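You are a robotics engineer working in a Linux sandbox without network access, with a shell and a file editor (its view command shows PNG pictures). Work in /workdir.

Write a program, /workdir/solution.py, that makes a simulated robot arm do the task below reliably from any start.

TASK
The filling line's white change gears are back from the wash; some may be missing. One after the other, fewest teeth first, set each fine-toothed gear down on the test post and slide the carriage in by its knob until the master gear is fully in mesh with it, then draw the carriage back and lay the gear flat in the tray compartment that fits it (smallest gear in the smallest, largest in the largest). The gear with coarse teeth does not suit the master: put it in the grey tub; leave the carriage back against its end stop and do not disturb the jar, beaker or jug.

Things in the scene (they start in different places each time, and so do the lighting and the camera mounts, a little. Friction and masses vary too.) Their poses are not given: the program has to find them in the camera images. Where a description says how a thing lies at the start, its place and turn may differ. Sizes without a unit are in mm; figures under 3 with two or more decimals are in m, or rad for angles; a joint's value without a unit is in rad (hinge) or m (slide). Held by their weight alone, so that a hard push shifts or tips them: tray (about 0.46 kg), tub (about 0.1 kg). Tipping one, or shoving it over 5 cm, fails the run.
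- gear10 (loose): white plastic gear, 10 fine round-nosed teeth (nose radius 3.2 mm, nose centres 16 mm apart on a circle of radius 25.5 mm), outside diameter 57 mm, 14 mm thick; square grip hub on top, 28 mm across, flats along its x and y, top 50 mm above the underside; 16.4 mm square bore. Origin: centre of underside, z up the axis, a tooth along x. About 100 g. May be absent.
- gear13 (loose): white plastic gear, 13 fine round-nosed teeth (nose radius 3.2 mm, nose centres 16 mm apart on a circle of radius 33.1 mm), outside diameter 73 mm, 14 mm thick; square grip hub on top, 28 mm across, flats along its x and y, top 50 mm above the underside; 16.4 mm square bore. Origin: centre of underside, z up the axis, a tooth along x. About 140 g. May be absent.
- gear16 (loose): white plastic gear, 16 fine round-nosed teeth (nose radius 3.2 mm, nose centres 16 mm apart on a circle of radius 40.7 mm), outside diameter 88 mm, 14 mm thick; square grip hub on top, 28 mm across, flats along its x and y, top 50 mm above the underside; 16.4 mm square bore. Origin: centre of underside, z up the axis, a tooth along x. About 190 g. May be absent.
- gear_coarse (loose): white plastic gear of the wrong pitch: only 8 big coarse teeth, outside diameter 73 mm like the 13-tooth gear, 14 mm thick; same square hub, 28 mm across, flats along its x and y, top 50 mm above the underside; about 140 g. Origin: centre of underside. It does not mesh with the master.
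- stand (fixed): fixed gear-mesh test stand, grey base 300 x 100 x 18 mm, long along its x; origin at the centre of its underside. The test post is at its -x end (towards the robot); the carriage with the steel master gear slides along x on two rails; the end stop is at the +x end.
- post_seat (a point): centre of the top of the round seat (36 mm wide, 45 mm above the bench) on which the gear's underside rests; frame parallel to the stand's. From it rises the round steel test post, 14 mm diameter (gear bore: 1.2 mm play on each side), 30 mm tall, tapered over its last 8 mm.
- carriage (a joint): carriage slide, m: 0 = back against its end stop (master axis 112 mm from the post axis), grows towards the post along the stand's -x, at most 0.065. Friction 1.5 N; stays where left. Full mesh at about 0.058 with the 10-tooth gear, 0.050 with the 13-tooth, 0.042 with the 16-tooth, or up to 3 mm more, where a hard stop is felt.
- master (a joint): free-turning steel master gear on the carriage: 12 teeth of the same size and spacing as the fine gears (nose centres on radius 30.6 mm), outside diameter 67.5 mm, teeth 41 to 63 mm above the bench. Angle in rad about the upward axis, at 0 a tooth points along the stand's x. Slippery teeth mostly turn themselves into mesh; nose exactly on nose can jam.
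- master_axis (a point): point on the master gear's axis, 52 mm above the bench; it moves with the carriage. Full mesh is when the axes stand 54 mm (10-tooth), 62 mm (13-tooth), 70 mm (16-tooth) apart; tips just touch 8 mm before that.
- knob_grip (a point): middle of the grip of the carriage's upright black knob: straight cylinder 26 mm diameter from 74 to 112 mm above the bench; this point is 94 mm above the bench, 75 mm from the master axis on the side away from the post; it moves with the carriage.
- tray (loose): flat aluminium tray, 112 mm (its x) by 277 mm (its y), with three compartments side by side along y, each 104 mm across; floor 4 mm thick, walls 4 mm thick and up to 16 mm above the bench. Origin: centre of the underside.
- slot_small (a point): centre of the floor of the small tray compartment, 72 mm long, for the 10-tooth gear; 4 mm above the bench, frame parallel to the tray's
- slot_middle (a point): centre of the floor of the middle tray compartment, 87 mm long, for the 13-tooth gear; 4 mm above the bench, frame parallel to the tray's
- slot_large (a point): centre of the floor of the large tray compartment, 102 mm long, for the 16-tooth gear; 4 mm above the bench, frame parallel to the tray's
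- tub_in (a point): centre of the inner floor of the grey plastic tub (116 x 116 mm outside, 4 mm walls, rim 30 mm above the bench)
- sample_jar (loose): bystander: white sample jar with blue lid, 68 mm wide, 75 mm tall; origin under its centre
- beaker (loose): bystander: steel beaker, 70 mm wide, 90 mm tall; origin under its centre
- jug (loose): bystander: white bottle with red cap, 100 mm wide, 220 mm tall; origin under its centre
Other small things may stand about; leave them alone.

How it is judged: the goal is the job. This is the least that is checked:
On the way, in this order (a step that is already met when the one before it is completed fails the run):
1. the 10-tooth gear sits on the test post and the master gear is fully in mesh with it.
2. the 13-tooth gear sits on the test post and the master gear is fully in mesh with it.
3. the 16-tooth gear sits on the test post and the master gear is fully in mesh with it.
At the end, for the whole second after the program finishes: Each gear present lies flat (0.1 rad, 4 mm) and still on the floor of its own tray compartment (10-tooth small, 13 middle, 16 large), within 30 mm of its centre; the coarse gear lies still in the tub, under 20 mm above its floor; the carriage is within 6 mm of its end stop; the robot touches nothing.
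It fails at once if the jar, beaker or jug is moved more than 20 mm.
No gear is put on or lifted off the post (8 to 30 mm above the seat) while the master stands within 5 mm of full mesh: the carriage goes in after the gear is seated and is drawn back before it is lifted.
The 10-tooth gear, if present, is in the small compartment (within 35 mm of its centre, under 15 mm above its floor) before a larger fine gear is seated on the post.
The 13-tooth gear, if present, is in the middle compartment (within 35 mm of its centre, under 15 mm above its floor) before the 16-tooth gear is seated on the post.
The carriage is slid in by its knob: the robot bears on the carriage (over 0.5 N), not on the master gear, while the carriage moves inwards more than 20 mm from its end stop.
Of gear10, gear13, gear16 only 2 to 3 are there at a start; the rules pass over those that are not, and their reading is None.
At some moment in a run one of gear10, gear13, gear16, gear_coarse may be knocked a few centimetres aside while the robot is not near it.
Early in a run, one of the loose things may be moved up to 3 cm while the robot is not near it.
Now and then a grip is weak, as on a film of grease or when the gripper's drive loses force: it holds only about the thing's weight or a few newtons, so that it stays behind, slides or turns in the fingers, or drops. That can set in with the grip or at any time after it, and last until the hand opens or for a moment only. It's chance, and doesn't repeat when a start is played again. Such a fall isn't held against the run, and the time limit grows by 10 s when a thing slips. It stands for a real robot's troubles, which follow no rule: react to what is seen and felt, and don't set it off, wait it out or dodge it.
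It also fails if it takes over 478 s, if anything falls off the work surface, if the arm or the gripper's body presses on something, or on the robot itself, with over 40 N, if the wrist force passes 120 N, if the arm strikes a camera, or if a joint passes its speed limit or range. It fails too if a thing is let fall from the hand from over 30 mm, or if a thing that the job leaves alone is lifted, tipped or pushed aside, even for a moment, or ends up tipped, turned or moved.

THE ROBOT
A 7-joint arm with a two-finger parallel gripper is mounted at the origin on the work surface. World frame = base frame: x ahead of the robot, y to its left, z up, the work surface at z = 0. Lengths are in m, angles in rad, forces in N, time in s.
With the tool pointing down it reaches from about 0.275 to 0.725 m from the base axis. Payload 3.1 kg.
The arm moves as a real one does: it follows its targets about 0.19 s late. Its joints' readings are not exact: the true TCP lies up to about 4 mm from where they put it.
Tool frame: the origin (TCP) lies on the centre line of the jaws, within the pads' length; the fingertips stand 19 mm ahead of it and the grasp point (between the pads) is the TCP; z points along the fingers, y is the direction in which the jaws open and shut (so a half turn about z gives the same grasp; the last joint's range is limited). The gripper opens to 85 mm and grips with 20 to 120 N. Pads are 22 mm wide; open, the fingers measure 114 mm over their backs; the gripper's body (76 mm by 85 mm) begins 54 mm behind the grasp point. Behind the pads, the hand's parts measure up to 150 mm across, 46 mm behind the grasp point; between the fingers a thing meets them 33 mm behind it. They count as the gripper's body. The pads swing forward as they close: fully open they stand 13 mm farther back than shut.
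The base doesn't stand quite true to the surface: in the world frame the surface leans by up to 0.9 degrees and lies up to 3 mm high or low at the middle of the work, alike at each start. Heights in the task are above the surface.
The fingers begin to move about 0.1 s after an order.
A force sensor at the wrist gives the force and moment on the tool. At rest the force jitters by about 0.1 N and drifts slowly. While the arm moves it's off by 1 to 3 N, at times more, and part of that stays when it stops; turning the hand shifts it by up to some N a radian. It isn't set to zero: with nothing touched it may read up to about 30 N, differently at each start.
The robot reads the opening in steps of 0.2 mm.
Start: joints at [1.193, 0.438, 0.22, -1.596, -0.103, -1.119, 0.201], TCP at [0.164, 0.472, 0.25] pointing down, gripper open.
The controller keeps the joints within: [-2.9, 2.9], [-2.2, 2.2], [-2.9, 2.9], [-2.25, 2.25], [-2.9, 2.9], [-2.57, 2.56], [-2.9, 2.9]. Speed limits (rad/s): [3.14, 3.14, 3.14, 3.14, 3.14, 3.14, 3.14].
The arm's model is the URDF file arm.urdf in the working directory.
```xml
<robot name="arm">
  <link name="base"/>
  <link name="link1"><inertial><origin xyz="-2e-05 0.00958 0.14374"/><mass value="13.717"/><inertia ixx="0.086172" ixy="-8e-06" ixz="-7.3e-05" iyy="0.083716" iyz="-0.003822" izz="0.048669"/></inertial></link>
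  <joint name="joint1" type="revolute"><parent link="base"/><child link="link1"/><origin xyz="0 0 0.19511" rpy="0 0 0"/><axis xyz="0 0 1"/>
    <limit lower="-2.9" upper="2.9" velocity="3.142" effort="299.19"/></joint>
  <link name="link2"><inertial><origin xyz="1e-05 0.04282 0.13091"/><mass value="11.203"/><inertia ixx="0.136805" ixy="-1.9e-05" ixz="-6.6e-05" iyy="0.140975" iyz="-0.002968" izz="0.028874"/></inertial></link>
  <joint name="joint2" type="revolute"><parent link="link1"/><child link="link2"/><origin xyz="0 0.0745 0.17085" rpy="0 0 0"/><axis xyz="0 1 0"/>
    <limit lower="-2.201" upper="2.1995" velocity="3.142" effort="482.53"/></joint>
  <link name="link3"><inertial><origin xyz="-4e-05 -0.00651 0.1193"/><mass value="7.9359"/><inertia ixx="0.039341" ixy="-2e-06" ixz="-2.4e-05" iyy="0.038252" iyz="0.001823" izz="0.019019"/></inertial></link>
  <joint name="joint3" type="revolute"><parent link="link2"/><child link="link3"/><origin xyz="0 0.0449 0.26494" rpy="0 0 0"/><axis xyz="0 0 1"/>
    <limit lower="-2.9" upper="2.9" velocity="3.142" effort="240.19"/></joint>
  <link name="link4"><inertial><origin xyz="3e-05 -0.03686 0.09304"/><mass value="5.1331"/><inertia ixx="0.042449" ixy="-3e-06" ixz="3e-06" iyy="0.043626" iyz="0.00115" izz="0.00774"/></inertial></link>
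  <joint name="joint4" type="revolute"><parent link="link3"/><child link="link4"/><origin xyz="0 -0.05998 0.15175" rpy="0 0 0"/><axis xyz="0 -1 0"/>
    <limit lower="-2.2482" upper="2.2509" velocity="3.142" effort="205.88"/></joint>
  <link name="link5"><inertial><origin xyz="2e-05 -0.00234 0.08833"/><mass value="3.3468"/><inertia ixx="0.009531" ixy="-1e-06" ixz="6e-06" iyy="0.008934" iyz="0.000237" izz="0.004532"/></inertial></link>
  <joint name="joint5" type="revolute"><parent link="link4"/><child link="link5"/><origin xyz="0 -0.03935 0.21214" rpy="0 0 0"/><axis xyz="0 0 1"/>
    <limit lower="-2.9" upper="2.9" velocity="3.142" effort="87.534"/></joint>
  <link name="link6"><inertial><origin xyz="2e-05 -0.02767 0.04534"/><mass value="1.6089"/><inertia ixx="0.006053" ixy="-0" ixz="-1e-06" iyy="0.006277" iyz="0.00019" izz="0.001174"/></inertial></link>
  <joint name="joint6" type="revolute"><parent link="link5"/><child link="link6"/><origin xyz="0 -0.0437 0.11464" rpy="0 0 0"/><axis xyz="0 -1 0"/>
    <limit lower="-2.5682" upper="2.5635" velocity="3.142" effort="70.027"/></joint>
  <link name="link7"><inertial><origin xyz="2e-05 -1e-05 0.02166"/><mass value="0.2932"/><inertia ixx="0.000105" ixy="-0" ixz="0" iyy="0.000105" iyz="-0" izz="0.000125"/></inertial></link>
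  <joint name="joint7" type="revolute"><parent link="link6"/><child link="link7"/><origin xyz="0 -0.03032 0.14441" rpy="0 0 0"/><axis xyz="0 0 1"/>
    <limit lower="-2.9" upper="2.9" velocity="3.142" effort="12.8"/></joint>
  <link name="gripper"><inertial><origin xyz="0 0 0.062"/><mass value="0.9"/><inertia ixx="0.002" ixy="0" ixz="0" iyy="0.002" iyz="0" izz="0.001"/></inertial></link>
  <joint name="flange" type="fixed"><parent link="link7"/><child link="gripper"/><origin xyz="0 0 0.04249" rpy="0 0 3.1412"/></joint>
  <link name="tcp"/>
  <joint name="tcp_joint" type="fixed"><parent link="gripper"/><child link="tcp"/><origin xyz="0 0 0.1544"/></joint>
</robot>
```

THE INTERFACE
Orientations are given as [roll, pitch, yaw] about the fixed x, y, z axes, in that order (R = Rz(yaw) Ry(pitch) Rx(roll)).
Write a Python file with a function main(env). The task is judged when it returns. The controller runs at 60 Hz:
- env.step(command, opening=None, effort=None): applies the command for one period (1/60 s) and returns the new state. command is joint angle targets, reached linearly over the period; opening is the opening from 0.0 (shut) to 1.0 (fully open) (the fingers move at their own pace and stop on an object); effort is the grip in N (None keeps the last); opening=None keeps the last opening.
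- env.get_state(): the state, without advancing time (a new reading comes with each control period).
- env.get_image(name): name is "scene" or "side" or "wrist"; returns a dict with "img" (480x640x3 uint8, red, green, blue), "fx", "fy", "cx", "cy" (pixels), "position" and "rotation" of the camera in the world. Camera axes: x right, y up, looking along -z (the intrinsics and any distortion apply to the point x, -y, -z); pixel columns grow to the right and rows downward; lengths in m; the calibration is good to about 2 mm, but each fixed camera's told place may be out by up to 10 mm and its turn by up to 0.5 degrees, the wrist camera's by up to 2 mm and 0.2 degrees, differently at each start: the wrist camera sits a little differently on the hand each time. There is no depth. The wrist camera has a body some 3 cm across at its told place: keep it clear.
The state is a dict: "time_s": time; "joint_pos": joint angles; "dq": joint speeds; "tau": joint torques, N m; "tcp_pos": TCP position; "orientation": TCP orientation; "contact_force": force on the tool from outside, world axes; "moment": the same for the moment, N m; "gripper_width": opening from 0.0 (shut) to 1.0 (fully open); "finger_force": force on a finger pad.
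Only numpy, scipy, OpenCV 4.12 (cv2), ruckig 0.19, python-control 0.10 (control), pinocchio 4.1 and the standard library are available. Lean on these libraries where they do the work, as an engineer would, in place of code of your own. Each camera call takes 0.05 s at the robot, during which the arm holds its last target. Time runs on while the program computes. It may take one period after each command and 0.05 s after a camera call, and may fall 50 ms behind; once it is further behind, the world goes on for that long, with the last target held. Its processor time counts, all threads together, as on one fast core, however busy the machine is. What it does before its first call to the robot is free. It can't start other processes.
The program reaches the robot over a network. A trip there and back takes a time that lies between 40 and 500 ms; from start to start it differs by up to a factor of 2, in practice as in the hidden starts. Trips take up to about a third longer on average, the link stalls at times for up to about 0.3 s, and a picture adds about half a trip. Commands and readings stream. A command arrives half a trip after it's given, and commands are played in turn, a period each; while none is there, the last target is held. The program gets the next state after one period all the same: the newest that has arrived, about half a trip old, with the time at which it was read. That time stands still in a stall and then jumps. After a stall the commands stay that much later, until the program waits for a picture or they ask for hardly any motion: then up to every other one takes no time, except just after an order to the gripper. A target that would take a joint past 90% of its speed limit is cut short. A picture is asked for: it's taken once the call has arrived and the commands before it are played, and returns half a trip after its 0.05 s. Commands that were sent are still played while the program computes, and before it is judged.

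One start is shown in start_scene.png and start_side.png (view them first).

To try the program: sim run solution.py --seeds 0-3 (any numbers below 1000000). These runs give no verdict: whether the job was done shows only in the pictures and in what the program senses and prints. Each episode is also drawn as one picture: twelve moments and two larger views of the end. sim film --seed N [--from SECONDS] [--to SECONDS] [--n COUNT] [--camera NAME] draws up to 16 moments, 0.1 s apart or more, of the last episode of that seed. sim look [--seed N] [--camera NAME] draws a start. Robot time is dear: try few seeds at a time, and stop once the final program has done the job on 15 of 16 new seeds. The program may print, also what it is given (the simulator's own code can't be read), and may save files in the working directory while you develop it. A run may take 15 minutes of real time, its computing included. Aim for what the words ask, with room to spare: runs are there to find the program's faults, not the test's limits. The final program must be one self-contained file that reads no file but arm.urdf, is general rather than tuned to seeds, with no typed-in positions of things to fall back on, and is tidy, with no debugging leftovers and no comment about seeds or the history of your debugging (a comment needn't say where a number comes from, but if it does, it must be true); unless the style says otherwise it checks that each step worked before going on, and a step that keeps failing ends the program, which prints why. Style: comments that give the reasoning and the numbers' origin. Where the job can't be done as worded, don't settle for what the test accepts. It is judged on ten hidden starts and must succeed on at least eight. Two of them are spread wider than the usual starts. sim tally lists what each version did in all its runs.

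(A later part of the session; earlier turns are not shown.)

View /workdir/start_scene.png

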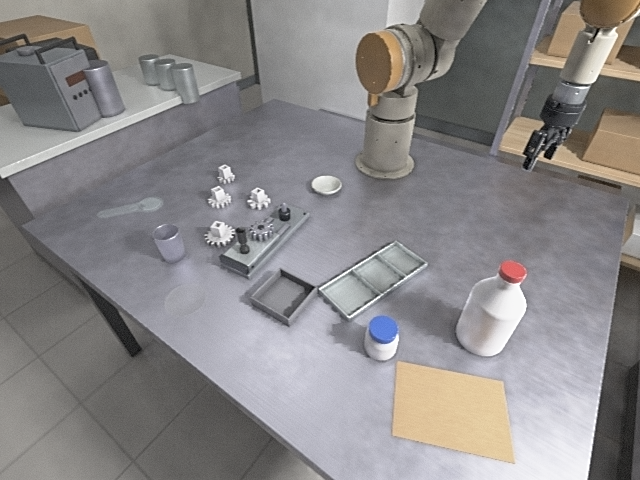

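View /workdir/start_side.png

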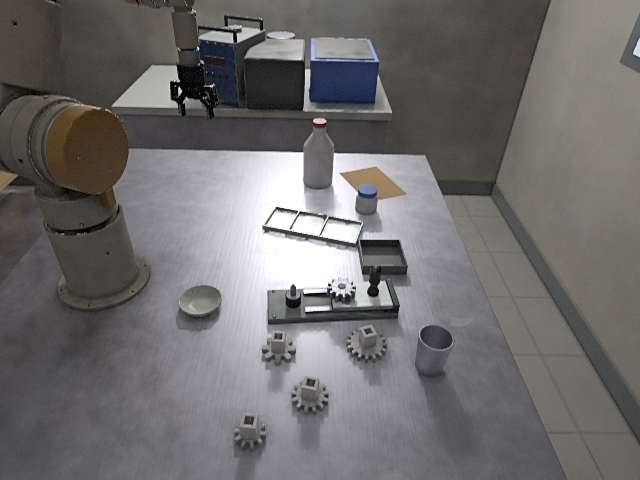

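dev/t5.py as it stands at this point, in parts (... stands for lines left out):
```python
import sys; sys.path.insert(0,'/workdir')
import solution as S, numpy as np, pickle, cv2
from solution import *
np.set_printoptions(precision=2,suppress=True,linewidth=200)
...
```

```bash
cd /workdir/dev; cat > t6.py <<'E'
import sys; sys.path.insert(0,'/workdir')
import numpy as np, pickle, cv2
np.set_printoptions(precision=2,suppress=True,linewidth=200)
src=open('/workdir/solution.py').read()
L=pickle.load(open(f'data/r109895.pkl','rb')); J=L['job']
for norm,th in [('np.sqrt((level[:, 1:-1] + 20) / 140)',4),('((level[:, 1:-1] + 20) / 140)',4),('((level[:, 1:-1] + 20) / 140)',3),('((level[:, 1:-1] + 20) / 140)',2)]:
    g={'__name__':'__main__'}; exec(src.replace('np.sqrt((level[:, 1:-1] + 20) / 140)',norm).replace('here ** 2 + 4 ** 2','here ** 2 + %f ** 2'%th),g); globals().update({k:v for k,v in g.items() if k[0]!='_'})
    T,F,W=[],[],[]
    for k,n in [(13,'gear10'),(14,'gear10'),(20,'gear10'),(23,'gear13'),(39,'gear16'),(40,'gear16'),(43,'gear16'),(47,'gear_coarse')]:
        d=L['views'][k]; v=View(d['shot'],d['hand'],d['opening']); v.camera=v.told@twist(J['mount'])
        sc=lambda x:[(v,v.camera,SHAPES[n],v.hand@frame(*x))]
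        T.append(best_fit(fit(sc,[0,0,-.0375,q*np.pi/2,0,0],[.002,.001,.001,.01,.003,.01]) for q in range(4))[1])
        W.append(best_fit(fit(sc,np.r_[-frame(ry=s)[:3,2]*.038,q*np.pi/2,0,s],[.002,.001,.001,.01,.003,.01]) for q in range(4) for s in(-.4,.4))[1])
    for k in range(6):
        d=L['views'][k]; v=View(d['shot'],d['hand'],d['opening']); v.camera=v.told@twist(J['mount'])
        F.append(max(fit_gear(n,[v],[x,y,0,a,0,0],[.003,.003,.001,.05,0,0])[1] for n in FINE+('gear_coarse',) for _,x,y,a in find_teeth(n,v,.014,v.hand[:3,3],.36,3)))
    print(th,np.array(T),np.array(W),np.array(F))
E
OMP_NUM_THREADS=1 python t6.py
```

```text
4 [0.55 0.57 0.63 0.55 0.55 0.39 0.42 0.58] [0.2  0.19 0.23 0.22 0.2  0.14 0.16 0.22] [0.29 0.2  0.23 0.67 0.7  0.75]
4 [0.55 0.6  0.61 0.52 0.52 0.39 0.42 0.57] [0.21 0.25 0.21 0.2  0.22 0.18 0.2  0.23] [0.3  0.21 0.23 0.67 0.7  0.77]
3 [0.61 0.64 0.64 0.56 0.57 0.44 0.46 0.6 ] [0.24 0.29 0.26 0.24 0.24 0.21 0.25 0.26] [0.32 0.24 0.27 0.7  0.72 0.79]
2 [0.69 0.68 0.68 0.6  0.61 0.5  0.53 0.64] [0.29 0.36 0.32 0.29 0.26 0.26 0.3  0.31] [0.36 0.29 0.33 0.71 0.73 0.81]
```

```bash
cd /workdir; python - <<'E'
s=open('solution.py').read()
def rep(a,b):
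    global s
    assert s.count(a)==1,a
    s=s.replace(a,b)
def between(a,b,new):
    global s
    assert s.count(a)==1,a
    i=s.index(a); j=s.index(b,i); s=s[:i]+new+s[j:]
rep("np.sqrt((level[:, 1:-1] + 20) / 140)","((level[:, 1:-1] + 20) / 140)")
rep("here ** 2 + 4 ** 2","here ** 2 + 3 ** 2")
rep("GOOD_FIT, WEAK_FIT = 0.4, 0.3       # edge scores","""# Edge scores.  In recorded pictures, clear views of a part scored over 0.6, shaded or half hidden
# ones over 0.4, and wrong poses about 0.3 or less.
SURE_FIT, GOOD_FIT, WEAK_FIT = 0.6, 0.45, 0.35""")
rep("GRIP_N = 40\n","GEAR_GRIP_N = 40            # twenty times the heaviest gear's weight\nKNOB_GRIP_N = 20            # the least, so that the pads can slide where the rails lead\n")
rep("        self.opening, self.effort = JAW, GRIP_N\n",'''        self.opening, self.effort = JAW, GEAR_GRIP_N
        self.emptied_at = None      # where the TCP was when the shut jaws ran empty
        # One picture at rest gives the camera's told place on the hand, and, timed, a bound on the
        # link's delay.  The arm's own lag comes on top.
        before = self.state['time_s']
        told = View(env.get_image('wrist')).told
        self.state = env.get_state()
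        self.camera = relative(self.forward(self.q), told)
        self.lag = np.clip(self.state['time_s'] - before, .3, .9) + .45
        self.moved_at = -np.inf
''')
rep("if abs(yaw - bearing) < 2.5]","if abs(yaw - bearing) < 2.4]")
rep('''effort=self.effort)

''','''effort=self.effort)
        if self.emptied_at is None and self.width < HUB - 4 * MM:
            self.emptied_at = self.state['tcp_pos']

''')
between("    def arrived(self):","        readings = []",'''    def settled(self):
        """True once the readings show the last move's end; friction may leave it a little short."""
        return (np.linalg.norm(self.state['tcp_pos'] - self.pose[:3]) < 0.4 * MM
                or self.state['time_s'] > self.moved_at + self.lag)

    def force(self):
        """Mean force reading at rest."""
        self.hold(2, self.settled)
''')
rep("for _ in range(8):\n            self.step()\n            readings","for _ in range(5):\n            self.step()\n            readings")
rep('''            self.step()
            if stop and stop():''','''            self.step()
            self.moved_at = self.state['time_s']
            if stop and stop():''')
rep("self.hold(1.5, lambda: self.arrived() or stop())","self.hold(2, lambda: self.settled() or stop())")
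between("    def grip(self, width):","    def open(",'''    def grip(self, width, effort):
        """Shut the jaws; True if they take a firm hold of something of this width."""
        self.opening, self.effort = 0, effort
        firm = self.hold(2, lambda: self.state['finger_force'] > effort / 2 or self.width < 2 * MM)
        self.hold(0.1)
        self.emptied_at = None
        return firm and abs(self.width - width) < 3 * MM

''')
rep('''        return View(shot, self.forward(np.array(self.state['joint_pos'])), self.width)''','''        view = View(shot, self.width)
        view.hand = view.told @ np.linalg.inv(self.camera)      # at the very moment of the picture
        return view''')
rep('''    def __init__(self, shot, hand=None, opening=JAW):
        self.rgb, self.hand = shot['img'], hand
''','''    def __init__(self, shot, opening=None):
        """opening: of the jaws, which are masked in a wrist picture."""
        self.rgb, self.hand = shot['img'], None
''')
rep("        if hand is not None:","        if opening is not None:")
between("def clearance(","\n\n# -----",'''def clearance(pose, parts, obstacles):
    """Gap between the hand and each of the cylinders (x, y, radius, top), beside or above it."""
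    low = apply(frame(*pose), parts[:, [0, 1, 3]])
    beside = np.linalg.norm(low[:, None, :2] - obstacles[:, :2], axis=2) - parts[:, 2:3] - obstacles[:, 2]
    return np.maximum(beside, low[:, 2:3] - obstacles[:, 3]).min(0)
''')
between("    def best_turn(self","    def go(self",'''    def roomiest(self, poses, ignore=None):
        """The hand pose with the most room around it; among roomy ones the handiest."""
        parts, obstacles = hand_parts(max(self.arm.opening, PICK_OPENING), 0), self.obstacles(ignore)
        gaps = np.minimum([clearance(p, parts, obstacles) for p in poses], .03)
        # Each obstacle counts by itself, so that one that is close in every pose does not mask the rest.
        crowding = np.exp(-gaps / .01).sum(1)
        strain = np.array([abs(p[3] - self.arm.pose[3]) + abs(p[3] - np.arctan2(p[1], p[0])) for p in poses])
        return poses[np.argmin(crowding + .02 * strain)]

    def clear_of_things(self, pose):
        """The pose, raised until the hand is 10 mm from everything."""
        pose = self.arm.within_reach(pose)
        while pose[2] < .3 and clearance(pose, self.hand(), self.obstacles()).min() < .01:
            pose = self.arm.within_reach(pose + [0, 0, .01, 0, 0, 0])
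        return pose

''')
between("            gaps = [clearance(p, parts, obstacles) for p in np.linspace","        if level > start[2]",'''            gaps = np.array([clearance(p, parts, obstacles) for p in np.linspace(up, down, 40)])
            if np.all(gaps >= np.minimum(np.minimum(gaps[0], gaps[-1]) - MM, .012)):
                break
''')
rep('''    def look_from(self, pose, pause=0.45):
        self.go(pose)
        return self.look(pause)
''','''    def look_from(self, pose, pause=0.45):
        self.go(pose)
        return self.look(pause)

    def look_down(self, target):
        """Look straight down on target, a pose for the hand, with its y across the picture."""
        poses = self.arm.turns(unframe(target), 2)
        for pose in poses:
            pose[:2] -= .06 * frame(*pose)[:2, 0]       # the camera sits 80 mm ahead of the TCP
        return self.look_from(self.clear_of_things(self.roomiest(poses)))
''')
rep('''for turn in (np.pi / 2, 0, -np.pi / 2)]
''','''for turn in (np.pi / 2, 0, -np.pi / 2)]
        near.append(self.look_down(self.parts['stand'] @ ABOVE_STAND))
''')
rep("with the same joint errors as when a gear goes on.\n","with the same joint errors as when a gear goes on.\n        A fourth, from straight above, settles its height.  That picture is returned.\n")
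rep("""fit {score:.2f}')

    def survey""","""fit {score:.2f}')
        return near[-1]

    def survey""")
rep("        for view in far:\n","        for view in far + near:\n")
rep("        self.calibrate(views)\n","        self.see_stand(self.calibrate(views))\n")
rep("{list(self.gears)}')\n        self.see_stand()\n","{list(self.gears)}')\n")
rep("        self.parts = {}\n        self.find_part","        self.parts, self.gears = {}, {}\n        self.find_part")
rep('''def unframe(T):''','''def unframe(T):''')
rep('''# --------------------------------------------------------------------------------------------- job
''','''# --------------------------------------------------------------------------------------------- job

# Hand poses, in each part's frame, from which the whole part fits in the picture.
ABOVE_STAND = frame(.085, 0, .16, np.pi / 2)
ABOVE_CONTAINER = frame(z=.135)

''')
between("    def see_stand(self):","        self.see_carriage(view)",'''    def see_stand(self, view=None):
        """Measure the carriage and the master's turn, in view or a new picture, which is returned."""
        stand = self.parts['stand']
        view = view or self.look_down(stand @ ABOVE_STAND)
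''')
rep("p, _ = fit(scene, [0, 0, start], [.0005, .0005, .003], (3, 2, 1.5))\n        score = edge_score(scene(p)[1:])\n        if score < WEAK_FIT:      # plain steel on steel has weaker edges than the rest",
    "p, _ = fit(scene, [0, 0, start], [.001, .001, .003], (4, 3, 2, 1.5))\n        score = edge_score(scene(p)[1:])\n        if score < WEAK_FIT:")
rep('''            views = [self.look_from(np.array([x, y, .2 + .04 * attempt, np.arctan2(y, x) + turn, 0, 0]))
                     for turn in (-1.6, 0, 1.6)]''','''            poses = [np.array([x, y, .2, np.arctan2(y, x) + turn, 0, 0]) for turn in (-1.6, 0, 1.6)]
            poses.sort(key=lambda p: p[3] * np.sign(poses[1][3] - self.arm.pose[3]) if poses else 0)
            views = [self.look_from(self.clear_of_things(p)) for p in poses]''')
rep('''            poses = [np.array([x, y, .2, np.arctan2(y, x) + turn, 0, 0]) for turn in (-1.6, 0, 1.6)]
            poses.sort(key=lambda p: p[3] * np.sign(poses[1][3] - self.arm.pose[3]) if poses else 0)
            views = [self.look_from(self.clear_of_things(p)) for p in poses]''','''            views = [self.look_from(self.clear_of_things(np.array([x, y, .2, np.arctan2(y, x) + turn, 0, 0])))
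                     for turn in (-1.4, 0, 1.4)]''')
between("        prior, spread = unframe(self.parts[name])","    # ---- handling gears",'''        def around(x, shifts):
            return best_fit(fit_part(name, [view], x + [dx, dy, 0, 0, 0, 0], [.005, .005, .001, .05, 0, 0], (7, 4, 3, 2))
                            for dx in shifts for dy in shifts)

        # A fit can settle one wall thickness (4 mm) off, so its neighbours are tried too.
        x, score = around(unframe(self.parts[name]), (0, -.004, .004))
        if score < SURE_FIT:
            moved = around(unframe(self.parts[name]), np.arange(-.03, .031, .01))[0]
            x, score = best_fit([(x, score), around(moved, (0, -.004, .004))])
        if score < WEAK_FIT:
            raise Retry(f'the {name} is not recognised (fit {score:.2f})')
        self.parts[name] = frame(*x)

''')
rep("return self.best_turn(unframe(pose @ frame(z=GRASP_Z)), 4, ignore=gear)","return self.roomiest(self.arm.turns(unframe(pose @ frame(z=GRASP_Z)), 4), ignore=gear)")
rep("if not arm.grip(HUB):","if not arm.grip(HUB, GEAR_GRIP_N):")
rep("the jaws shut to {width / MM:.0f} mm, not on the hub","no firm hold on the hub (jaws at {width / MM:.0f} mm)")
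rep("POST_TOP - SEAT + .012), .025,","POST_TOP - SEAT + .012), .03,")
between("        if score < 1.25 * GOOD_FIT and","        view.hide(",'''        if score < GOOD_FIT and self.arm.emptied_at is None:
            slipped = best_fit(
                fit(scene, np.r_[-frame(ry=swing)[:3, 2] * (GRASP_Z + slide), x[3], 0, swing],
                    [.005, .001, .005, .01, .003, .1], (8, 6, 4, 2, 1.5))
                for swing in np.arange(-.6, .61, .15) for slide in np.arange(0, .03, .006))
            if slipped[1] > score + .08:
                x, score = slipped
        if self.arm.emptied_at is not None or (score < WEAK_FIT and self.arm.state['finger_force'] < 1):
            self.lost()
        if score > WEAK_FIT:
            self.in_hand = frame(*x)
        # Up to these limits the hand can make up for the slip when it sets the gear down.
        if score < WEAK_FIT - .05 or tilt(self.in_hand) > .12 or self.in_hand[2, 3] < -GRASP_Z - .012:
            raise Retry(f'{gear.name} slipped in the hand')
''')
rep('''"""Measure the gear in the hand.  If it is gone or hangs askew, deal with that and Retry."""''','''"""Measure the gear in the hand; Retry if it is gone or hangs askew."""''')
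rep('''    def hand_for(self, pose):
        """Hand pose that brings the held gear to pose."""
        goal = unframe(pose @ np.linalg.inv(self.in_hand))
        goal[3] = self.arm.pose[3] + wrap(goal[3] - self.arm.pose[3])
        return goal
''','''    def lost(self):
        """The hand is empty: note where to look for the gear, and Retry."""
        gear, self.held = self.held, None
        x, y, _ = self.arm.pose[:3] if self.arm.emptied_at is None else self.arm.emptied_at
        post = self.parts['stand'] @ frame(z=SEAT)
        if np.hypot(*(post[:2, 3] - [x, y])) < .006:
            gear.pose = post
        elif np.hypot(*(gear.pose[:2, 3] - [x, y])) > .006:     # else it has stayed behind
            gear.pose = frame(*self.on_bench(x, y))
        self.arm.open(PICK_OPENING)
        raise Retry(f'{gear.name} slipped out of the hand')

    def hand_for(self, pose, count, yaw):
        """Hand pose that brings the held gear to pose, or to whichever of count evenly spaced
        turns of it leaves the hand nearest to yaw."""
        off = unframe(pose @ np.linalg.inv(self.in_hand))[3] - yaw
        goal = unframe(pose @ frame(yaw=wrap(off, 2 * np.pi / count) - off) @ np.linalg.inv(self.in_hand))
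        goal[3] = yaw + wrap(goal[3] - yaw)
        return goal
''')
between("    def let_go(self):","    # ---- the carriage",'''    def let_go(self):
        if self.arm.emptied_at is not None:
            self.arm.move(self.arm.raised(.06))
            self.lost()
        gear, self.held = self.held, None
        gear.pose = frame(*self.arm.pose) @ self.in_hand
        self.arm.open(PICK_OPENING)
        self.arm.move(self.arm.raised(.06))

    def touch_down(self, goal, zero):
        """The last 4 mm, to 0.5 mm below goal.  The arm is stiff vertically (about 15 N/mm), and
        goes on for the time of the lag after a touch, hence the creeping pace."""
        self.arm.feel(goal - [0, 0, .5 * MM, 0, 0, 0], .003, zero)
        self.let_go()

    def put_back(self):
        """Set a badly held gear down where it last lay on the bench, to take it afresh."""
        arm, gear = self.arm, self.held
        spot = self.on_bench(*gear.home[:2, 3])
        yaw = self.roomiest(arm.turns(spot + [0, 0, GRASP_Z, 0, 0, 0], 16))[3]
        goal = self.hand_for(frame(*spot), 360, yaw)
        # It may hang lower than is known, by as much as the pads' grip on the hub is long.
        self.go(goal + [0, 0, .035, 0, 0, 0])
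        arm.feel(goal, .008, arm.force())
        self.let_go()
        gear.pose = frame(*spot)

    def seat(self, gear):
        """Put the held gear on the post with a gap towards the master's nearest tooth."""
        arm, stand, n = self.arm, self.parts['stand'], TEETH[gear.name][0]
        # Both have the same pitch, so turning the master by one of its teeth turns the gear back by
        # one.  After a jam that reckoning was evidently off, so it is shifted by a third of a tooth.
        yaw = (.5 + self.jams / 3 - 12 * self.master_yaw / (2 * np.pi)) * 2 * np.pi / n
        facing = self.roomiest(arm.turns(unframe(stand @ frame(z=SEAT + GRASP_Z)), 16))[3]

        def level(z):
            return self.hand_for(stand @ frame(z=z, yaw=yaw), n, facing)

        self.go(level(POST_TOP + .014))
        self.see_held(self.look())
        arm.move(level(POST_TOP + .003), .05)
        zero, shift = arm.force(), np.zeros(6)
        # Resistance on the way down means that the bore is off centre: give way to the side force.
        for _ in range(TRIES):
            if not arm.feel(level(SEAT + .004) + shift, .012, zero):
                break
            side = (arm.force() - zero)[:2]
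            shift[:2] += .7 * MM * side / max(np.linalg.norm(side), 2)
            reached = arm.pose[2] - level(0)[2]
            if reached < POST_TOP - TAPER - .006:       # well on the shank: the gear has slid down to the seat
                return self.let_go()
            arm.move(level(reached + .002) + shift, .02)
        else:
            arm.move(level(POST_TOP + .014), .05)
            raise Retry(f'{gear.name} does not go on the post')
        self.touch_down(level(SEAT) + shift, zero)

''')
between("    def knob_travel(self):","    def leave_knob",'''    def take_knob(self):
        """Grip the knob; returns the force reading from before."""
        arm = self.arm
        arm.opening = PICK_OPENING
        travel = max(self.travel, MM)       # closing the jaws must not force it against the stop
        self.go(self.roomiest(arm.turns(self.knob_pose(travel, .045), 2)))
        zero = arm.force()
        if arm.feel(self.knob_pose(travel), .05, zero, 2 * TOUCH_N) or not arm.grip(KNOB, KNOB_GRIP_N):
            self.leave_knob()
            raise Retry('no firm hold on the knob')
        return zero

    def slide(self, fast, slow, zero):
        """Slide the carriage quickly to fast, then towards slow until it meets a stop; True if it does.

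        Sideways the arm yields (about 4 N/mm), so slow has to lie some mm beyond the stop.
        """
        self.arm.move(self.knob_pose(fast), .05)
        return self.arm.feel(self.knob_pose(slow), .006, zero, TOUCH_N + 2)     # the rails' friction on top

''')
between("    def draw_back(self):","    def ensure_back",'''    def draw_back(self, zero):
        """With the knob in the hand, draw the carriage to its end stop and let go."""
        self.slide(.002, -.003, zero)
        self.travel = 0.
        self.leave_knob()

''')
rep("            self.take_knob()\n            self.draw_back()\n","            self.draw_back(self.take_knob())\n")
between("        arm, full = self.arm, FULL_MESH","        try:\n            self.see_carriage",'''        full, zero = FULL_MESH[gear.name], self.take_knob()
        # The tips touch 8 mm before full mesh, and the hard stop lies up to 3 mm beyond it.
        felt = self.slide(full - .008, full + .008, zero)
        view = self.look()
        pushed = KNOB_X - relative(self.parts['stand'], view.hand)[0, 3]
''')
rep("            self.see_carriage(self.look())\n        except Retry:\n","            self.see_carriage(view)\n        except Retry:       # the hand hides much of it\n")
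rep("        self.draw_back()\n        return meshed","        self.draw_back(zero)\n        return meshed")
between("    def attempt(self","    def check_seated",'''    def attempt(self, what, step, *args):
        """Do step(*args, again), and do it again while it asks for a Retry."""
        for k in range(TRIES):
            try:
                if self.held:
                    self.put_back()
                return step(*args, k > 0)
            except Retry as trouble:
                self.say(f'{what}: {trouble}')
        if self.held:
            self.put_back()
        raise Failure(f'{what} failed {TRIES} times')

''')
between("    def test(self","def main",'''    def test(self, gear, again):
        there = again and self.check_seated(gear, self.see_stand())
        if self.travel > .022:      # the 16-tooth gear's tips would touch at 34 mm
            self.ensure_back()
        if self.jammed or not there:
            self.pick(gear)
            self.jammed = False
            self.seat(gear)
            if not self.check_seated(gear, self.see_stand()):
                raise Retry('it is not on the seat')
        if not self.slide_in(gear):
            self.jams, self.jammed = self.jams + 1, True
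            raise Retry('the teeth did not go fully into mesh')
        self.jams = 0

    def place_of(self, gear):
        """Centre of the floor on which the gear belongs."""
        return self.parts[gear.container] @ frame(0, SLOT_Y.get(gear.name, 0), FLOOR)

    def stowed(self, gear, view):
        """True if the picture shows the gear flat on the floor of its place."""
        if not self.see_gear(gear, [view], [FLOOR], .03):
            return False
        x, _ = fit_part(gear.name, [view], unframe(gear.pose), [.003, .003, .002, .05, .1, .1])
        off = relative(self.place_of(gear), frame(*x))
        # Leaning on a wall 12 mm high would tilt even the largest gear by 0.14.
        return np.hypot(*off[:2, 3]) < .025 and tilt(off) < .08

    def look_into(self, name):
        view = self.look_down(self.parts[name] @ ABOVE_CONTAINER)
        if self.held:
            self.see_held(view)
        self.see_container(name, view)
        return view

    def stow(self, gear, again):
        arm = self.arm
        if self.on_post(gear):
            self.check_seated(gear, self.see_stand())
            self.ensure_back()
        elif again and np.linalg.norm(gear.pose[:2, 3] - self.place_of(gear)[:2, 3]) < .025:
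            if self.stowed(gear, self.look_into(gear.container)):
                return
        self.pick(gear)
        self.look_into(gear.container)
        place = self.place_of(gear)
        goal = self.hand_for(place, 360, self.roomiest(arm.turns(unframe(place @ frame(z=GRASP_Z)), 16))[3])
        self.go(goal + [0, 0, .045, 0, 0, 0])
        zero = arm.force()
        if arm.feel(goal + [0, 0, .004, 0, 0, 0], .03, zero):
            self.let_go()       # on a wall, or hanging low: the look below tells
        else:
            self.touch_down(goal, zero)
        if not self.stowed(gear, self.look_into(gear.container)):
            raise Retry(f'it does not lie flat in the {gear.container}')
        self.say(f'{gear.name} is in the {gear.container}')

    def inspect(self, again):
        """A last look, since a gear may have been knocked after it was put away."""
        for name in ('tub', 'tray'):
            view = self.look_into(name)
            for gear in self.gears.values():
                if gear.container == name and not self.stowed(gear, view):
                    self.attempt(f'stowing {gear.name}', self.stow, gear)
                    raise Retry(f'{gear.name} had to be put right')

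    def run(self):
        self.attempt('survey', self.survey)
        for name in FINE + ('gear_coarse',):
            if name in self.gears:
                if name in FINE:
                    self.attempt(f'testing {name}', self.test, self.gears[name])
                self.attempt(f'stowing {name}', self.stow, self.gears[name])
        self.attempt('last look', self.inspect)
        self.say('done')


''')
rep("    def survey(self):\n","    def survey(self, again):\n")
rep("        self.jams = 0                   # of the gear under test\n","        self.jams = 0                   # of the gear under test\n        self.jammed = False             # it has to be put on the post anew\n")
rep('''        return sum(TEETH[self.name][1:]) * MM
''','''        return sum(TEETH[self.name][1:]) * MM

    @property
    def container(self):
        return 'tray' if self.name in FINE else 'tub'
''')
open('solution.py','w').write(s)

s=open('dev/hook.py').read()
rep('''    def init(self, shot, hand=None, opening=JAW):
        vi(self, shot, hand, opening); self.n''','''    def init(self, shot, opening=None):
        vi(self, shot, opening); self.n''')
rep("hand=hand, opening","opening")
rep("if v['hand'] is None]","if v['opening'] is None][1:]")
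rep("parts=job.parts)","parts=job.parts, camera=job.arm.camera); print('wall', round(time.time()-T0), 'img', round(WALL[0]), 'lag', job.arm.lag)")
rep("def _wrap():\n","""T0=time.time(); WALL=[0]
def _wrap():
    sh = Arm.shoot
    def shoot(self, p):
        self.hold(p); t=time.time(); v=sh(self,0); WALL[0]+=time.time()-t; return v
    Arm.shoot = shoot
""")
rep("    after('draw_back', lambda j, r: R(j.travel))\n","    after('stowed', lambda j, r, g, v: f'{r} '+R(unframe(relative(j.place_of(g), frame(*fit_part(g.name, [v], unframe(g.pose), [.003, .003, .002, .05, .1, .1])[0])))))\n")
rep("after('see_carriage', lambda j, r, v: R(j.travel) + sc(j, v, 'carriage', j.parts['stand'] @ frame(MASTER_X - j.travel)))","after('see_carriage', lambda j, r, v: R(j.travel) + ' sc %.2f v%d' % (fit_part('carriage',[v],unframe(j.parts['stand'] @ frame(MASTER_X - j.travel)),[.001,.001,0,0,0,0])[1], v.n))")
open('dev/hook.py','w').write(s)
E
python -c "import solution"; time bash dev/go.sh 1,6,18
```

```text
seed 1: ran (213.7 s, 6.83 s of it while the program computed)
  peaks (forces smoothed over 0.04 s; joint_speed as a share of its limit): {'wrist_N': 38.89, 'joint_speed': 0.6}
  printed:
      15.0 s  stand at [ 0.526 -0.074], fit 0.54
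      15.0 s  tray at [0.485 0.419], fit 0.61
      15.0 s  tub at [0.645 0.097], fit 0.53
      15.0 s  bystanders (x, y, radius, top): [[0.5, 0.58, 0.07, 0.22], [0.5, 0.58, 0.07, 0.22], [0.74, 0.36, 0.05, 0.08], [0.74, 0.34, 0.05, 0.08], [0.75, -0.23, 0.06, 0.09]]
      31.4 s  post at [ 0.528  -0.0723 -0.0012], fit 0.59
      31.4 s      . calibrate [1.2, -0.2, 0.1, 5.8, 1.2, 4.9][2.1, -5.9, 1.3][528.0, -72.3, -1.2, 161.9, 1.2, 5.7]
      31.4 s      . see_carriage 17.3 sc 0.44 v12
      31.4 s  gear10 at [ 0.469 -0.326], fit 0.66
      31.4 s  gear_coarse at [ 0.617 -0.18 ], fit 0.65
      31.4 s  gear13 at [ 0.536 -0.416], fit 0.65
      37.7 s      . see_gear gear10 True [469.4, -326.0, -1.4, 179.2, 1.4, 5.6] sc 0.66 v13
      43.0 s      . held [-0.0, 0.0, -38.0, 0.0, -0.0][-0.8, 0.1, -38.8, -0.4, -0.2] sc 0.62 v14 w 27.3
      46.5 s      . held [-0.8, 0.1, -38.8, -0.4, -0.2][-1.0, 0.1, -39.0, -0.1, -1.9] sc 0.59 v15 w 27.3
      53.6 s      . feel touch_down True short 0.9 [-2.   1.2 11.9]
      57.9 s      . see_carriage 17.0 sc 0.41 v16
      57.9 s      . see_gear gear10 True [0.6, -1.2, 45.4, 924.0, -0.3, -0.2] sc 0.73 v16
      67.2 s      . feel slide True short 6.3 [ 1.9  4.8 27. ]
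      68.2 s      . see_carriage 59.5 sc 0.57 v17
      68.2 s  gear10: carriage at 59.6 mm by the hand, 59.5 mm by eye, full mesh from 58 mm, stop felt
      71.3 s      . feel slide True short 2.0 [-11.9  17.   20.8]
      75.5 s      . see_carriage 0.5 sc 0.47 v18
      75.5 s      . see_gear gear10 True [-0.2, -1.0, 45.3, 958.4, -0.2, -0.1] sc 0.73 v18
      78.3 s      . see_gear gear10 True [-0.2, -1.0, 45.2, 959.6, 0.1, -0.1] sc 0.74 v19
      85.0 s      . held [0.4, 0.0, -37.8, 0.2, -0.0][0.2, 0.0, -37.8, 0.4, -6.0] sc 0.61 v20 w 27.3
      88.7 s      . held [0.2, 0.0, -37.8, 0.4, -6.0][0.3, -0.2, -37.9, 0.5, -9.6] sc 0.56 v21 w 27.3
      88.7 s      . see_container tray[485.4, 421.6, 0.8, -2013.2] sc 0.83 v21
      95.8 s      . feel touch_down True short 1.4 [-1.8 -1.3 12.9]
     100.1 s      . see_container tray[483.6, 417.8, 0.8, -2012.5] sc 0.83 v22
     100.1 s      . see_gear gear10 True [396.4, 464.2, 4.3, -65.0, 1.6, 4.7] sc 0.68 v22
     100.1 s      . stowed True [-4.8, -0.2, -1.9, 1943.0, 12.8, 6.5]
     100.1 s  gear10 is in the tray
     105.3 s      . see_gear gear13 False [535.9, -416.5, -1.8, -2750.2, 1.3, 5.9] sc 0.02 v23
     105.3 s  searching for gear13
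     115.5 s      . see_gear gear13 True [488.1, -342.7, -3.6, -2751.4, 15.1, -1.2] sc 0.64 v24
     115.5 s  gear13 at [ 0.488 -0.343 -0.004], leaning 0.02
     119.2 s      . see_gear gear13 True [487.4, -343.0, -3.5, -2745.9, 1.7, 5.3] sc 0.77 v27
     124.3 s      . held [-0.0, 0.0, -38.0, 0.0, 0.0][0.7, 0.0, -37.6, 0.4, -5.7] sc 0.78 v28 w 27.3
     127.9 s      . held [0.7, 0.0, -37.6, 0.4, -5.7][0.8, 0.1, -37.5, 0.7, -7.4] sc 0.75 v29 w 27.3
     134.4 s      . feel touch_down True short 0.7 [-1.7  1.4 10.6]
     139.3 s      . see_carriage 0.7 sc 0.53 v30
     139.3 s      . see_gear gear13 True [0.6, -0.4, 45.5, 3127.1, -0.1, -0.2] sc 0.77 v30
     149.3 s      . feel slide True short 5.2 [ 2.   2.2 26.3]
     150.3 s      . see_carriage 52.8 sc 0.58 v31
     150.3 s  gear13: carriage at 52.5 mm by the hand, 52.8 mm by eye, full mesh from 50 mm, stop felt
     153.2 s      . feel slide True short 2.0 [-12.6  16.   20.8]
     157.4 s      . see_carriage 0.6 sc 0.56 v32
     157.4 s      . see_gear gear13 True [-0.9, -0.4, 45.4, -3138.3, -0.4, 0.0] sc 0.77 v32
     159.9 s      . see_gear gear13 True [-0.9, -0.6, 45.5, -3136.9, -0.7, -0.5] sc 0.75 v33
     165.8 s      . feel pick False short 0.0 [ 6.9  1.1 -2. ]
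     166.7 s      . held [0.6, 0.0, -37.5, 0.4, -0.7][-0.0, 0.1, -37.7, 0.1, -3.4] sc 0.74 v34 w 27.3
     170.7 s      . held [-0.0, 0.1, -37.7, 0.1, -3.4][-0.1, -0.2, -38.0, 0.1, -6.6] sc 0.63 v35 w 27.3
     170.7 s      . see_container tray[483.6, 417.8, 0.8, -2011.7] sc 0.83 v35
     178.3 s      . feel touch_down True short 1.3 [-1.6 -1.1 11.7]
     183.1 s      . see_container tray[483.7, 417.7, 0.8, -2011.8] sc 0.83 v36
     183.1 s      . see_gear gear13 True [470.4, 424.0, 4.5, 720.4, 1.3, 5.7] sc 0.76 v36
     183.1 s      . stowed True [-0.1, 0.7, 0.2, 2733.6, 20.6, 8.0]
     183.1 s  gear13 is in the tray
     187.4 s      . see_gear gear_coarse True [617.8, -178.9, -1.2, 1156.5, 1.3, 5.2] sc 0.66 v37
     192.8 s      . held [0.0, 0.0, -38.0, 0.0, -0.0][-0.4, 0.3, -38.6, -0.2, -0.4] sc 0.62 v38 w 27.3
     196.4 s      . held [-0.4, 0.3, -38.6, -0.2, -0.4][-0.5, -0.0, -39.0, 0.3, -3.0] sc 0.74 v39 w 27.3
     196.4 s      . see_container tub[647.9, 99.0, -1.4, 12.4] sc 0.67 v39
     203.5 s      . feel touch_down True short 1.6 [-1.8  0.5 11.3]
     207.7 s      . see_container tub[648.0, 99.1, -1.3, 13.2] sc 0.70 v40
     207.7 s      . see_gear gear_coarse True [648.7, 98.0, 2.7, 12.4, 1.8, 4.2] sc 0.66 v40
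     207.7 s      . stowed True [1.5, -0.9, 0.9, 0.1, 5.2, -19.8]
     207.7 s  gear_coarse is in the tub
     208.9 s      . see_container tub[648.0, 99.0, -1.1, 13.4] sc 0.71 v41
     208.9 s      . see_gear gear_coarse True [649.0, 98.1, 2.8, 14.8, 1.8, 4.9] sc 0.66 v41
     208.9 s      . stowed True [1.5, -0.8, 0.8, -0.1, 5.4, -21.5]
     211.9 s      . see_container tray[483.7, 417.7, 0.7, -2011.6] sc 0.83 v42
     211.9 s      . see_gear gear10 True [396.3, 464.3, 4.3, -68.7, 1.8, 4.6] sc 0.71 v42
     211.9 s      . stowed True [-5.0, -0.4, -2.0, 1939.2, 8.6, 12.8]
     211.9 s      . see_gear gear13 True [470.4, 424.0, 4.4, 721.7, 1.2, 5.7] sc 0.76 v42
     211.9 s      . stowed True [-0.1, 0.6, -0.0, 2733.3, 19.6, 7.7]
     211.9 s  done
    wall 371 img 42 lag 0.825
    log r110344
seed 6: ran (301.37 s, 6.49 s of it while the program computed)
  peaks (forces smoothed over 0.04 s; joint_speed as a share of its limit): {'wrist_N': 31.43, 'joint_speed': 0.6}
  printed:
      16.5 s  stand at [ 0.462 -0.085], fit 0.57
      16.5 s  tray at [0.519 0.244], fit 0.67
      16.5 s  tub at [0.683 0.086], fit 0.51
      16.5 s  bystanders (x, y, radius, top): [[0.46, 0.57, 0.07, 0.22], [0.47, 0.6, 0.07, 0.22], [0.75, 0.3, 0.05, 0.08], [0.75, 0.3, 0.05, 0.08], [0.76, -0.21, 0.06, 0.09]]
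      34.8 s  post at [ 0.4619 -0.0828 -0.001 ], fit 0.56
      34.8 s      . calibrate [-1.1, -0.2, 0.1, 4.1, 1.4, 5.8][2.4, -5.1, 8.0][461.9, -82.8, -1.0, -46.2, 7.7, 5.2]
      34.8 s      . see_carriage 16.5 sc 0.62 v12
      34.8 s  gear16 at [ 0.602 -0.268], fit 0.73
      34.8 s  gear13 at [ 0.512 -0.488], fit 0.71
      34.8 s  gear10 at [ 0.5  -0.33], fit 0.67
      34.8 s  gear_coarse at [ 0.424 -0.216], fit 0.64
      40.6 s      . see_gear gear10 False [500.3, -330.3, -0.5, 191.0, 8.0, 5.1] sc 0.05 v13
      40.6 s  searching for gear10
      50.7 s      . see_gear gear10 True [518.5, -253.2, -3.4, 192.2, 13.9, 14.3] sc 0.67 v14
      50.7 s  gear10 at [ 0.518 -0.253 -0.003], leaning 0.02
      54.5 s      . see_gear gear10 True [518.0, -253.7, -3.4, 186.2, 8.2, 5.0] sc 0.68 v17
      60.4 s      . held [-0.0, 0.0, -38.0, -0.0, 0.0][-0.2, 0.5, -38.0, -0.5, -6.6] sc 0.55 v18 w 27.3
      63.9 s      . held [-0.2, 0.5, -38.0, -0.5, -6.6][-0.0, 0.4, -37.7, -0.6, -7.3] sc 0.54 v19 w 27.3
      76.1 s      . see_carriage 16.5 sc 0.63 v20
      76.1 s      . see_gear gear10 True [0.8, -0.9, 45.6, -83.3, -0.4, 0.2] sc 0.70 v20
      86.6 s      . feel slide True short 5.9 [ 2.6  4.1 31.9]
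      87.8 s      . see_carriage 61.5 sc 0.62 v21
      87.8 s  gear10: carriage at 59.9 mm by the hand, 61.5 mm by eye, full mesh from 58 mm, stop felt
      91.1 s      . feel slide True short 2.2 [-10.7   4.3  20.9]
      95.7 s      . see_carriage -0.5 sc 0.62 v22
      95.7 s      . see_gear gear10 True [-1.3, -0.4, 45.6, -238.1, -0.2, -0.1] sc 0.64 v22
      99.0 s      . see_gear gear10 True [-1.2, -0.4, 45.6, -238.0, 0.1, -0.3] sc 0.69 v23
     105.6 s      . feel pick False short 0.0 [ 9.8 -2.7 -2.6]
     106.8 s      . held [-1.1, 0.0, -37.4, 0.2, -0.3][-1.7, 0.4, -37.5, -0.4, -1.8] sc 0.59 v24 w 27.3
     110.3 s      . held [-1.7, 0.4, -37.5, -0.4, -1.8][-1.1, 0.2, -37.5, -0.5, -2.6] sc 0.64 v25 w 27.3
     110.3 s      . see_container tray[515.1, 248.1, 0.8, -2037.3] sc 0.76 v25
     118.1 s      . feel touch_down True short 0.8 [-1.9 -0.2 11.7]
     122.9 s      . see_container tray[515.1, 248.1, 0.6, -2037.7] sc 0.77 v26
     122.9 s      . see_gear gear10 True [427.6, 292.9, 6.5, 721.0, 7.7, 4.9] sc 0.71 v26
     122.9 s      . stowed True [-0.7, 0.3, 0.7, 2756.8, 5.4, -0.1]
     122.9 s  gear10 is in the tray
     127.9 s      . see_gear gear13 True [513.9, -487.7, -2.7, -1868.0, 7.6, 4.6] sc 0.65 v27
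     133.7 s      . held [-0.0, 0.0, -38.0, 0.0, 0.0][0.0, 0.5, -38.5, -0.7, 0.0] sc 0.59 v28 w 27.3
     138.1 s      . held [0.0, 0.5, -38.5, -0.7, 0.0][-0.2, 0.3, -38.8, -0.9, -2.2] sc 0.61 v29 w 27.3
     145.0 s      . feel touch_down True short 1.5 [-3.1  1.8 17.7]
     149.8 s      . see_carriage -0.4 sc 0.62 v30
     149.8 s      . see_gear gear13 True [0.7, -1.3, 46.0, -2096.3, -0.0, -0.0] sc 0.69 v30
     160.6 s      . feel slide True short 4.6 [ 1.3  2.7 30.1]
     161.9 s      . see_carriage 54.5 sc 0.64 v31
     161.9 s  gear13: carriage at 53.2 mm by the hand, 54.5 mm by eye, full mesh from 50 mm, stop felt
     165.1 s      . feel slide True short 2.2 [-10.1   2.6  19.9]
     169.7 s      . see_carriage -0.6 sc 0.63 v32
     169.7 s      . see_gear gear13 True [-1.6, -0.3, 45.9, -2177.3, -0.0, -0.1] sc 0.68 v32
     172.7 s      . see_gear gear13 True [-1.5, -0.1, 46.1, -2174.9, 0.2, -0.8] sc 0.69 v33
     179.2 s      . feel pick False short 0.0 [ 9.  -4.1 -3.2]
     180.5 s      . held [-1.1, 0.0, -36.9, 0.7, -0.5][-1.5, 0.3, -37.0, 0.4, -6.6] sc 0.58 v34 w 27.3
     184.1 s      . held [-1.5, 0.3, -37.0, 0.4, -6.6][-1.4, 0.5, -37.2, -0.4, -9.1] sc 0.67 v35 w 27.3
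     184.1 s      . see_container tray[515.0, 248.2, 0.5, -2036.9] sc 0.75 v35
     192.0 s      . feel touch_down True short 1.8 [-2.   0.1 17.9]
     197.1 s      . see_container tray[513.2, 244.5, 0.4, -2036.2] sc 0.76 v36
     197.1 s      . see_gear gear13 True [502.9, 254.3, 6.1, -1652.5, 8.2, 5.1] sc 0.75 v36
     197.1 s      . stowed True [-4.2, 1.1, 1.8, 382.3, -6.2, 1.6]
     197.1 s  gear13 is in the tray
     201.5 s      . see_gear gear16 True [602.7, -267.0, -1.4, 1297.5, 7.7, 4.8] sc 0.64 v37
     207.3 s      . held [0.0, 0.0, -38.0, -0.0, -0.0][0.1, 0.3, -38.1, -0.6, -3.1] sc 0.63 v38 w 27.3
     210.9 s      . held [0.1, 0.3, -38.1, -0.6, -3.1][0.1, 0.3, -38.2, -0.7, -6.7] sc 0.61 v39 w 27.3
     217.9 s      . feel touch_down True short 1.9 [-3.9  2.  21.4]
     222.9 s      . see_carriage -0.1 sc 0.60 v40
     222.9 s      . see_gear gear16 True [0.8, -1.3, 46.1, 998.9, -0.5, 0.4] sc 0.66 v40
     233.3 s      . feel slide True short 4.4 [ 2.4  3.5 30.5]
     234.5 s      . see_carriage 45.5 sc 0.63 v41
     234.5 s  gear16: carriage at 45.3 mm by the hand, 45.5 mm by eye, full mesh from 42 mm, stop felt
     237.4 s      . feel slide True short 2.2 [-10.1   3.8  19.6]
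     241.9 s      . see_carriage -0.5 sc 0.62 v42
     241.9 s      . see_gear gear16 True [-1.6, -0.5, 46.1, 979.0, -0.3, 0.3] sc 0.65 v42
     244.9 s      . see_gear gear16 True [-1.4, -0.3, 46.1, 979.0, 0.5, -0.4] sc 0.58 v43
     251.4 s      . feel pick False short 0.0 [ 9.4 -3.8 -4.9]
     252.6 s      . held [-0.9, 0.0, -36.9, 0.6, -0.1][-1.6, 0.3, -37.1, 0.5, -3.9] sc 0.58 v44 w 27.3
     256.4 s      . held [-1.6, 0.3, -37.1, 0.5, -3.9][-1.3, 0.6, -37.2, -0.3, -10.3] sc 0.65 v45 w 27.3
     256.4 s      . see_container tray[515.0, 248.2, 0.5, -2036.3] sc 0.75 v45
     264.1 s      . feel touch_down True short 2.0 [-1.9  0.3 13.4]
     269.0 s      . see_container tray[515.1, 248.1, 0.7, -2037.4] sc 0.77 v46
     269.0 s      . see_gear gear16 True [591.2, 209.3, 5.3, 324.6, 7.4, 5.0] sc 0.78 v46
     269.0 s      . stowed True [0.4, 1.9, 1.5, 2363.4, 8.7, 5.3]
     269.0 s  gear16 is in the tray
     273.0 s      . see_gear gear_coarse True [422.9, -215.2, -0.3, 1058.4, 8.4, 5.3] sc 0.66 v47
     278.7 s      . held [0.0, 0.0, -38.0, 0.0, 0.0][0.1, 0.4, -38.6, -0.6, -5.5] sc 0.71 v48 w 27.3
     282.7 s      . held [0.1, 0.4, -38.6, -0.6, -5.5][0.1, 0.5, -38.8, -0.9, -4.5] sc 0.67 v49 w 27.3
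     282.7 s      . see_container tub[683.9, 88.0, -1.1, 138.8] sc 0.57 v49
     290.2 s      . feel touch_down True short 1.7 [-1.3  0.3  9.7]
     294.9 s      . see_container tub[680.1, 87.5, -1.3, 136.6] sc 0.64 v50
     294.9 s      . see_gear gear_coarse True [685.2, 86.8, 3.8, 138.0, 8.3, 5.7] sc 0.67 v50
     294.9 s      . stowed True [4.8, -1.1, 1.8, 1.2, 9.6, 4.5]
     294.9 s  gear_coarse is in the tub
     296.4 s      . see_container tub[680.1, 87.5, -1.3, 136.8] sc 0.62 v51
     296.4 s      . see_gear gear_coarse True [685.2, 86.7, 3.8, 136.5, 8.6, 5.5] sc 0.67 v51
     296.4 s      . stowed True [4.8, -1.0, 1.9, 3.8, 13.3, 3.9]
     299.4 s      . see_container tray[515.1, 248.0, 0.6, -2038.0] sc 0.77 v52
     299.4 s      . see_gear gear16 True [591.2, 209.2, 5.3, 325.1, 7.5, 5.1] sc 0.78 v52
     299.4 s      . stowed True [0.3, 2.0, 1.4, 2364.3, 8.4, 2.4]
     299.4 s      . see_gear gear13 True [502.8, 254.3, 6.0, -1653.0, 8.2, 5.4] sc 0.76 v52
     299.4 s      . stowed True [-0.1, 1.0, 1.5, 384.0, -6.9, 1.4]
     299.4 s      . see_gear gear10 True [427.8, 292.9, 6.5, 723.8, 7.7, 5.0] sc 0.72 v52
     299.4 s      . stowed True [-0.6, 0.4, 0.3, 2760.8, 7.7, -2.7]
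     299.4 s  done
    wall 538 img 74 lag 0.9667000000000001
    log r110154
seed 18: ran (166.6 s, 5.0 s of it while the program computed)
  peaks (forces smoothed over 0.04 s; joint_speed as a share of its limit): {'wrist_N': 33.08, 'joint_speed': 0.59}
  printed:
      17.0 s  stand at [0.511 0.013], fit 0.56
      17.0 s  tray at [0.473 0.36 ], fit 0.60
      17.0 s  tub at [0.632 0.196], fit 0.52
      17.0 s  bystanders (x, y, radius, top): [[0.55, 0.51, 0.07, 0.22], [0.55, 0.55, 0.07, 0.22], [0.72, 0.33, 0.05, 0.08], [0.72, 0.34, 0.05, 0.08], [0.75, -0.19, 0.06, 0.09], [0.67, 0.32, 0.06, 0.09]]
      35.6 s  post at [ 0.5104  0.0159 -0.0009], fit 0.60
      35.6 s      . calibrate [-0.3, -1.7, -0.4, 2.9, -0.1, 2.8][2.3, -5.2, 4.3][510.4, 15.9, -0.9, -150.1, 3.9, 6.3]
      35.6 s      . see_carriage 7.3 sc 0.75 v12
      35.6 s  gear13 at [ 0.486 -0.194], fit 0.74
      35.6 s  gear10 at [ 0.519 -0.296], fit 0.69
      35.6 s  gear_coarse at [ 0.41  -0.322], fit 0.67
      41.6 s      . see_gear gear10 True [520.2, -296.0, -0.4, 1626.5, 4.3, 5.4] sc 0.69 v13
      47.5 s      . held [0.0, 0.0, -38.0, 0.0, -0.0][-0.5, 0.0, -38.2, -0.5, -2.3] sc 0.63 v14 w 27.3
      51.5 s      . held [-0.5, 0.0, -38.2, -0.5, -2.3][-0.6, 0.3, -38.4, -1.3, -2.1] sc 0.68 v15 w 27.3
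      58.1 s      . feel touch_down True short 2.8 [-3.2  1.2 20.1]
      63.0 s      . see_carriage 7.7 sc 0.67 v16
      63.0 s      . see_gear gear10 False [0.0, -0.0, 47.3, -549.9, 0.0, 0.0] sc 0.28 v16
      63.0 s  testing gear10: it is not on the seat
      64.3 s      . see_carriage 7.9 sc 0.62 v17
      64.3 s      . see_gear gear10 False [0.0, -0.0, 47.3, -549.9, 0.0, 0.0] sc 0.28 v17
      67.3 s      . see_gear gear10 True [1.7, -0.4, 47.3, 2589.0, 0.8, -0.9] sc 0.72 v18
      74.0 s      . feel pick False short 0.0 [ 3.8  4.4 -2.1]
      75.3 s      . held [1.6, 0.0, -35.7, 1.2, -0.4][1.1, 0.2, -35.7, 0.3, -0.3] sc 0.64 v19 w 27.3
      76.8 s      . held [1.1, 0.2, -35.7, 0.3, -0.3][1.1, 0.3, -35.8, -0.7, -1.5] sc 0.64 v20 w 27.3
      83.7 s      . feel touch_down True short 2.8 [-3.6  0.8 19. ]
      88.7 s      . see_carriage 7.9 sc 0.68 v21
      88.7 s      . see_gear gear10 False [0.0, -0.0, 47.3, -553.5, 0.0, 0.0] sc 0.34 v21
      88.7 s  testing gear10: it is not on the seat
      90.1 s      . see_carriage 7.8 sc 0.71 v22
      90.1 s      . see_gear gear10 False [0.0, -0.0, 47.3, -553.5, 0.0, 0.0] sc 0.32 v22
      93.2 s      . see_gear gear10 True [1.5, -0.8, 47.3, 2583.6, 0.2, -0.8] sc 0.72 v23
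      99.4 s      . feel pick False short 0.0 [ 4.4  4.  -1.2]
     100.6 s      . held [1.7, 0.0, -35.7, 0.6, -0.6][1.0, 0.5, -35.9, -0.3, -1.1] sc 0.60 v24 w 27.3
     102.2 s      . held [1.0, 0.5, -35.9, -0.3, -1.1][1.1, 0.3, -35.9, -1.2, -2.6] sc 0.65 v25 w 27.3
     109.0 s      . feel touch_down True short 2.7 [-2.7  0.8 15.5]
     114.0 s      . see_carriage 7.8 sc 0.68 v26
     114.0 s      . see_gear gear10 False [0.0, -0.0, 47.2, -550.1, 0.0, -0.0] sc 0.31 v26
     114.0 s  testing gear10: it is not on the seat
     115.4 s      . see_carriage 7.9 sc 0.67 v27
     115.4 s      . see_gear gear10 False [0.0, -0.0, 47.2, -550.1, 0.0, -0.0] sc 0.31 v27
     118.5 s      . see_gear gear10 True [1.6, -0.8, 47.3, 2588.6, 0.3, -1.0] sc 0.70 v28
     124.7 s      . feel pick False short 0.0 [ 4.1  4.5 -2.8]
     126.1 s      . held [1.8, 0.0, -35.7, 0.8, -0.7][1.3, 0.4, -35.8, -0.7, -1.3] sc 0.61 v29 w 27.3
     127.7 s      . held [1.3, 0.4, -35.8, -0.7, -1.3][1.3, 0.4, -35.9, -2.0, -1.6] sc 0.64 v30 w 27.3
     134.6 s      . feel touch_down True short 2.7 [-3.1  1.  19.4]
     139.5 s      . see_carriage 8.0 sc 0.69 v31
     139.5 s      . see_gear gear10 False [0.0, -0.0, 47.2, -552.7, -0.0, -0.0] sc 0.34 v31
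     139.5 s  testing gear10: it is not on the seat
     140.8 s      . see_carriage 7.9 sc 0.67 v32
     140.8 s      . see_gear gear10 False [0.0, -0.0, 47.2, -552.7, -0.0, -0.0] sc 0.34 v32
     143.8 s      . see_gear gear10 True [1.4, -0.8, 47.2, 2590.3, 0.4, -0.9] sc 0.71 v33
     150.2 s      . feel pick False short 0.0 [ 4.   5.1 -1.5]
     151.5 s      . held [1.6, 0.0, -35.8, 0.9, -0.6][1.2, 0.4, -35.9, -0.4, -2.3] sc 0.63 v34 w 27.3
     153.1 s      . held [1.2, 0.4, -35.9, -0.4, -2.3][1.2, 0.3, -36.0, -1.0, -4.0] sc 0.66 v35 w 27.3
     160.0 s      . feel touch_down True short 2.6 [-3.5  1.1 19.4]
     164.7 s      . see_carriage 7.8 sc 0.68 v36
     164.7 s      . see_gear gear10 False [0.0, -0.0, 47.1, -553.4, -0.0, -0.0] sc 0.31 v36
     164.7 s  testing gear10: it is not on the seat
     164.7 s  stopped: testing gear10 failed 5 times
    wall 292 img 52 lag 1.0667
    log r111167
seed 1 drawn, picture: /workdir/pics/film_13_1.png
seed 6 drawn, picture: /workdir/pics/film_13_6.png
seed 18 drawn, picture: /workdir/pics/film_13_18.png
3 run

real	9m7.744s
user	0m0.056s
sys	0m0.008s
```

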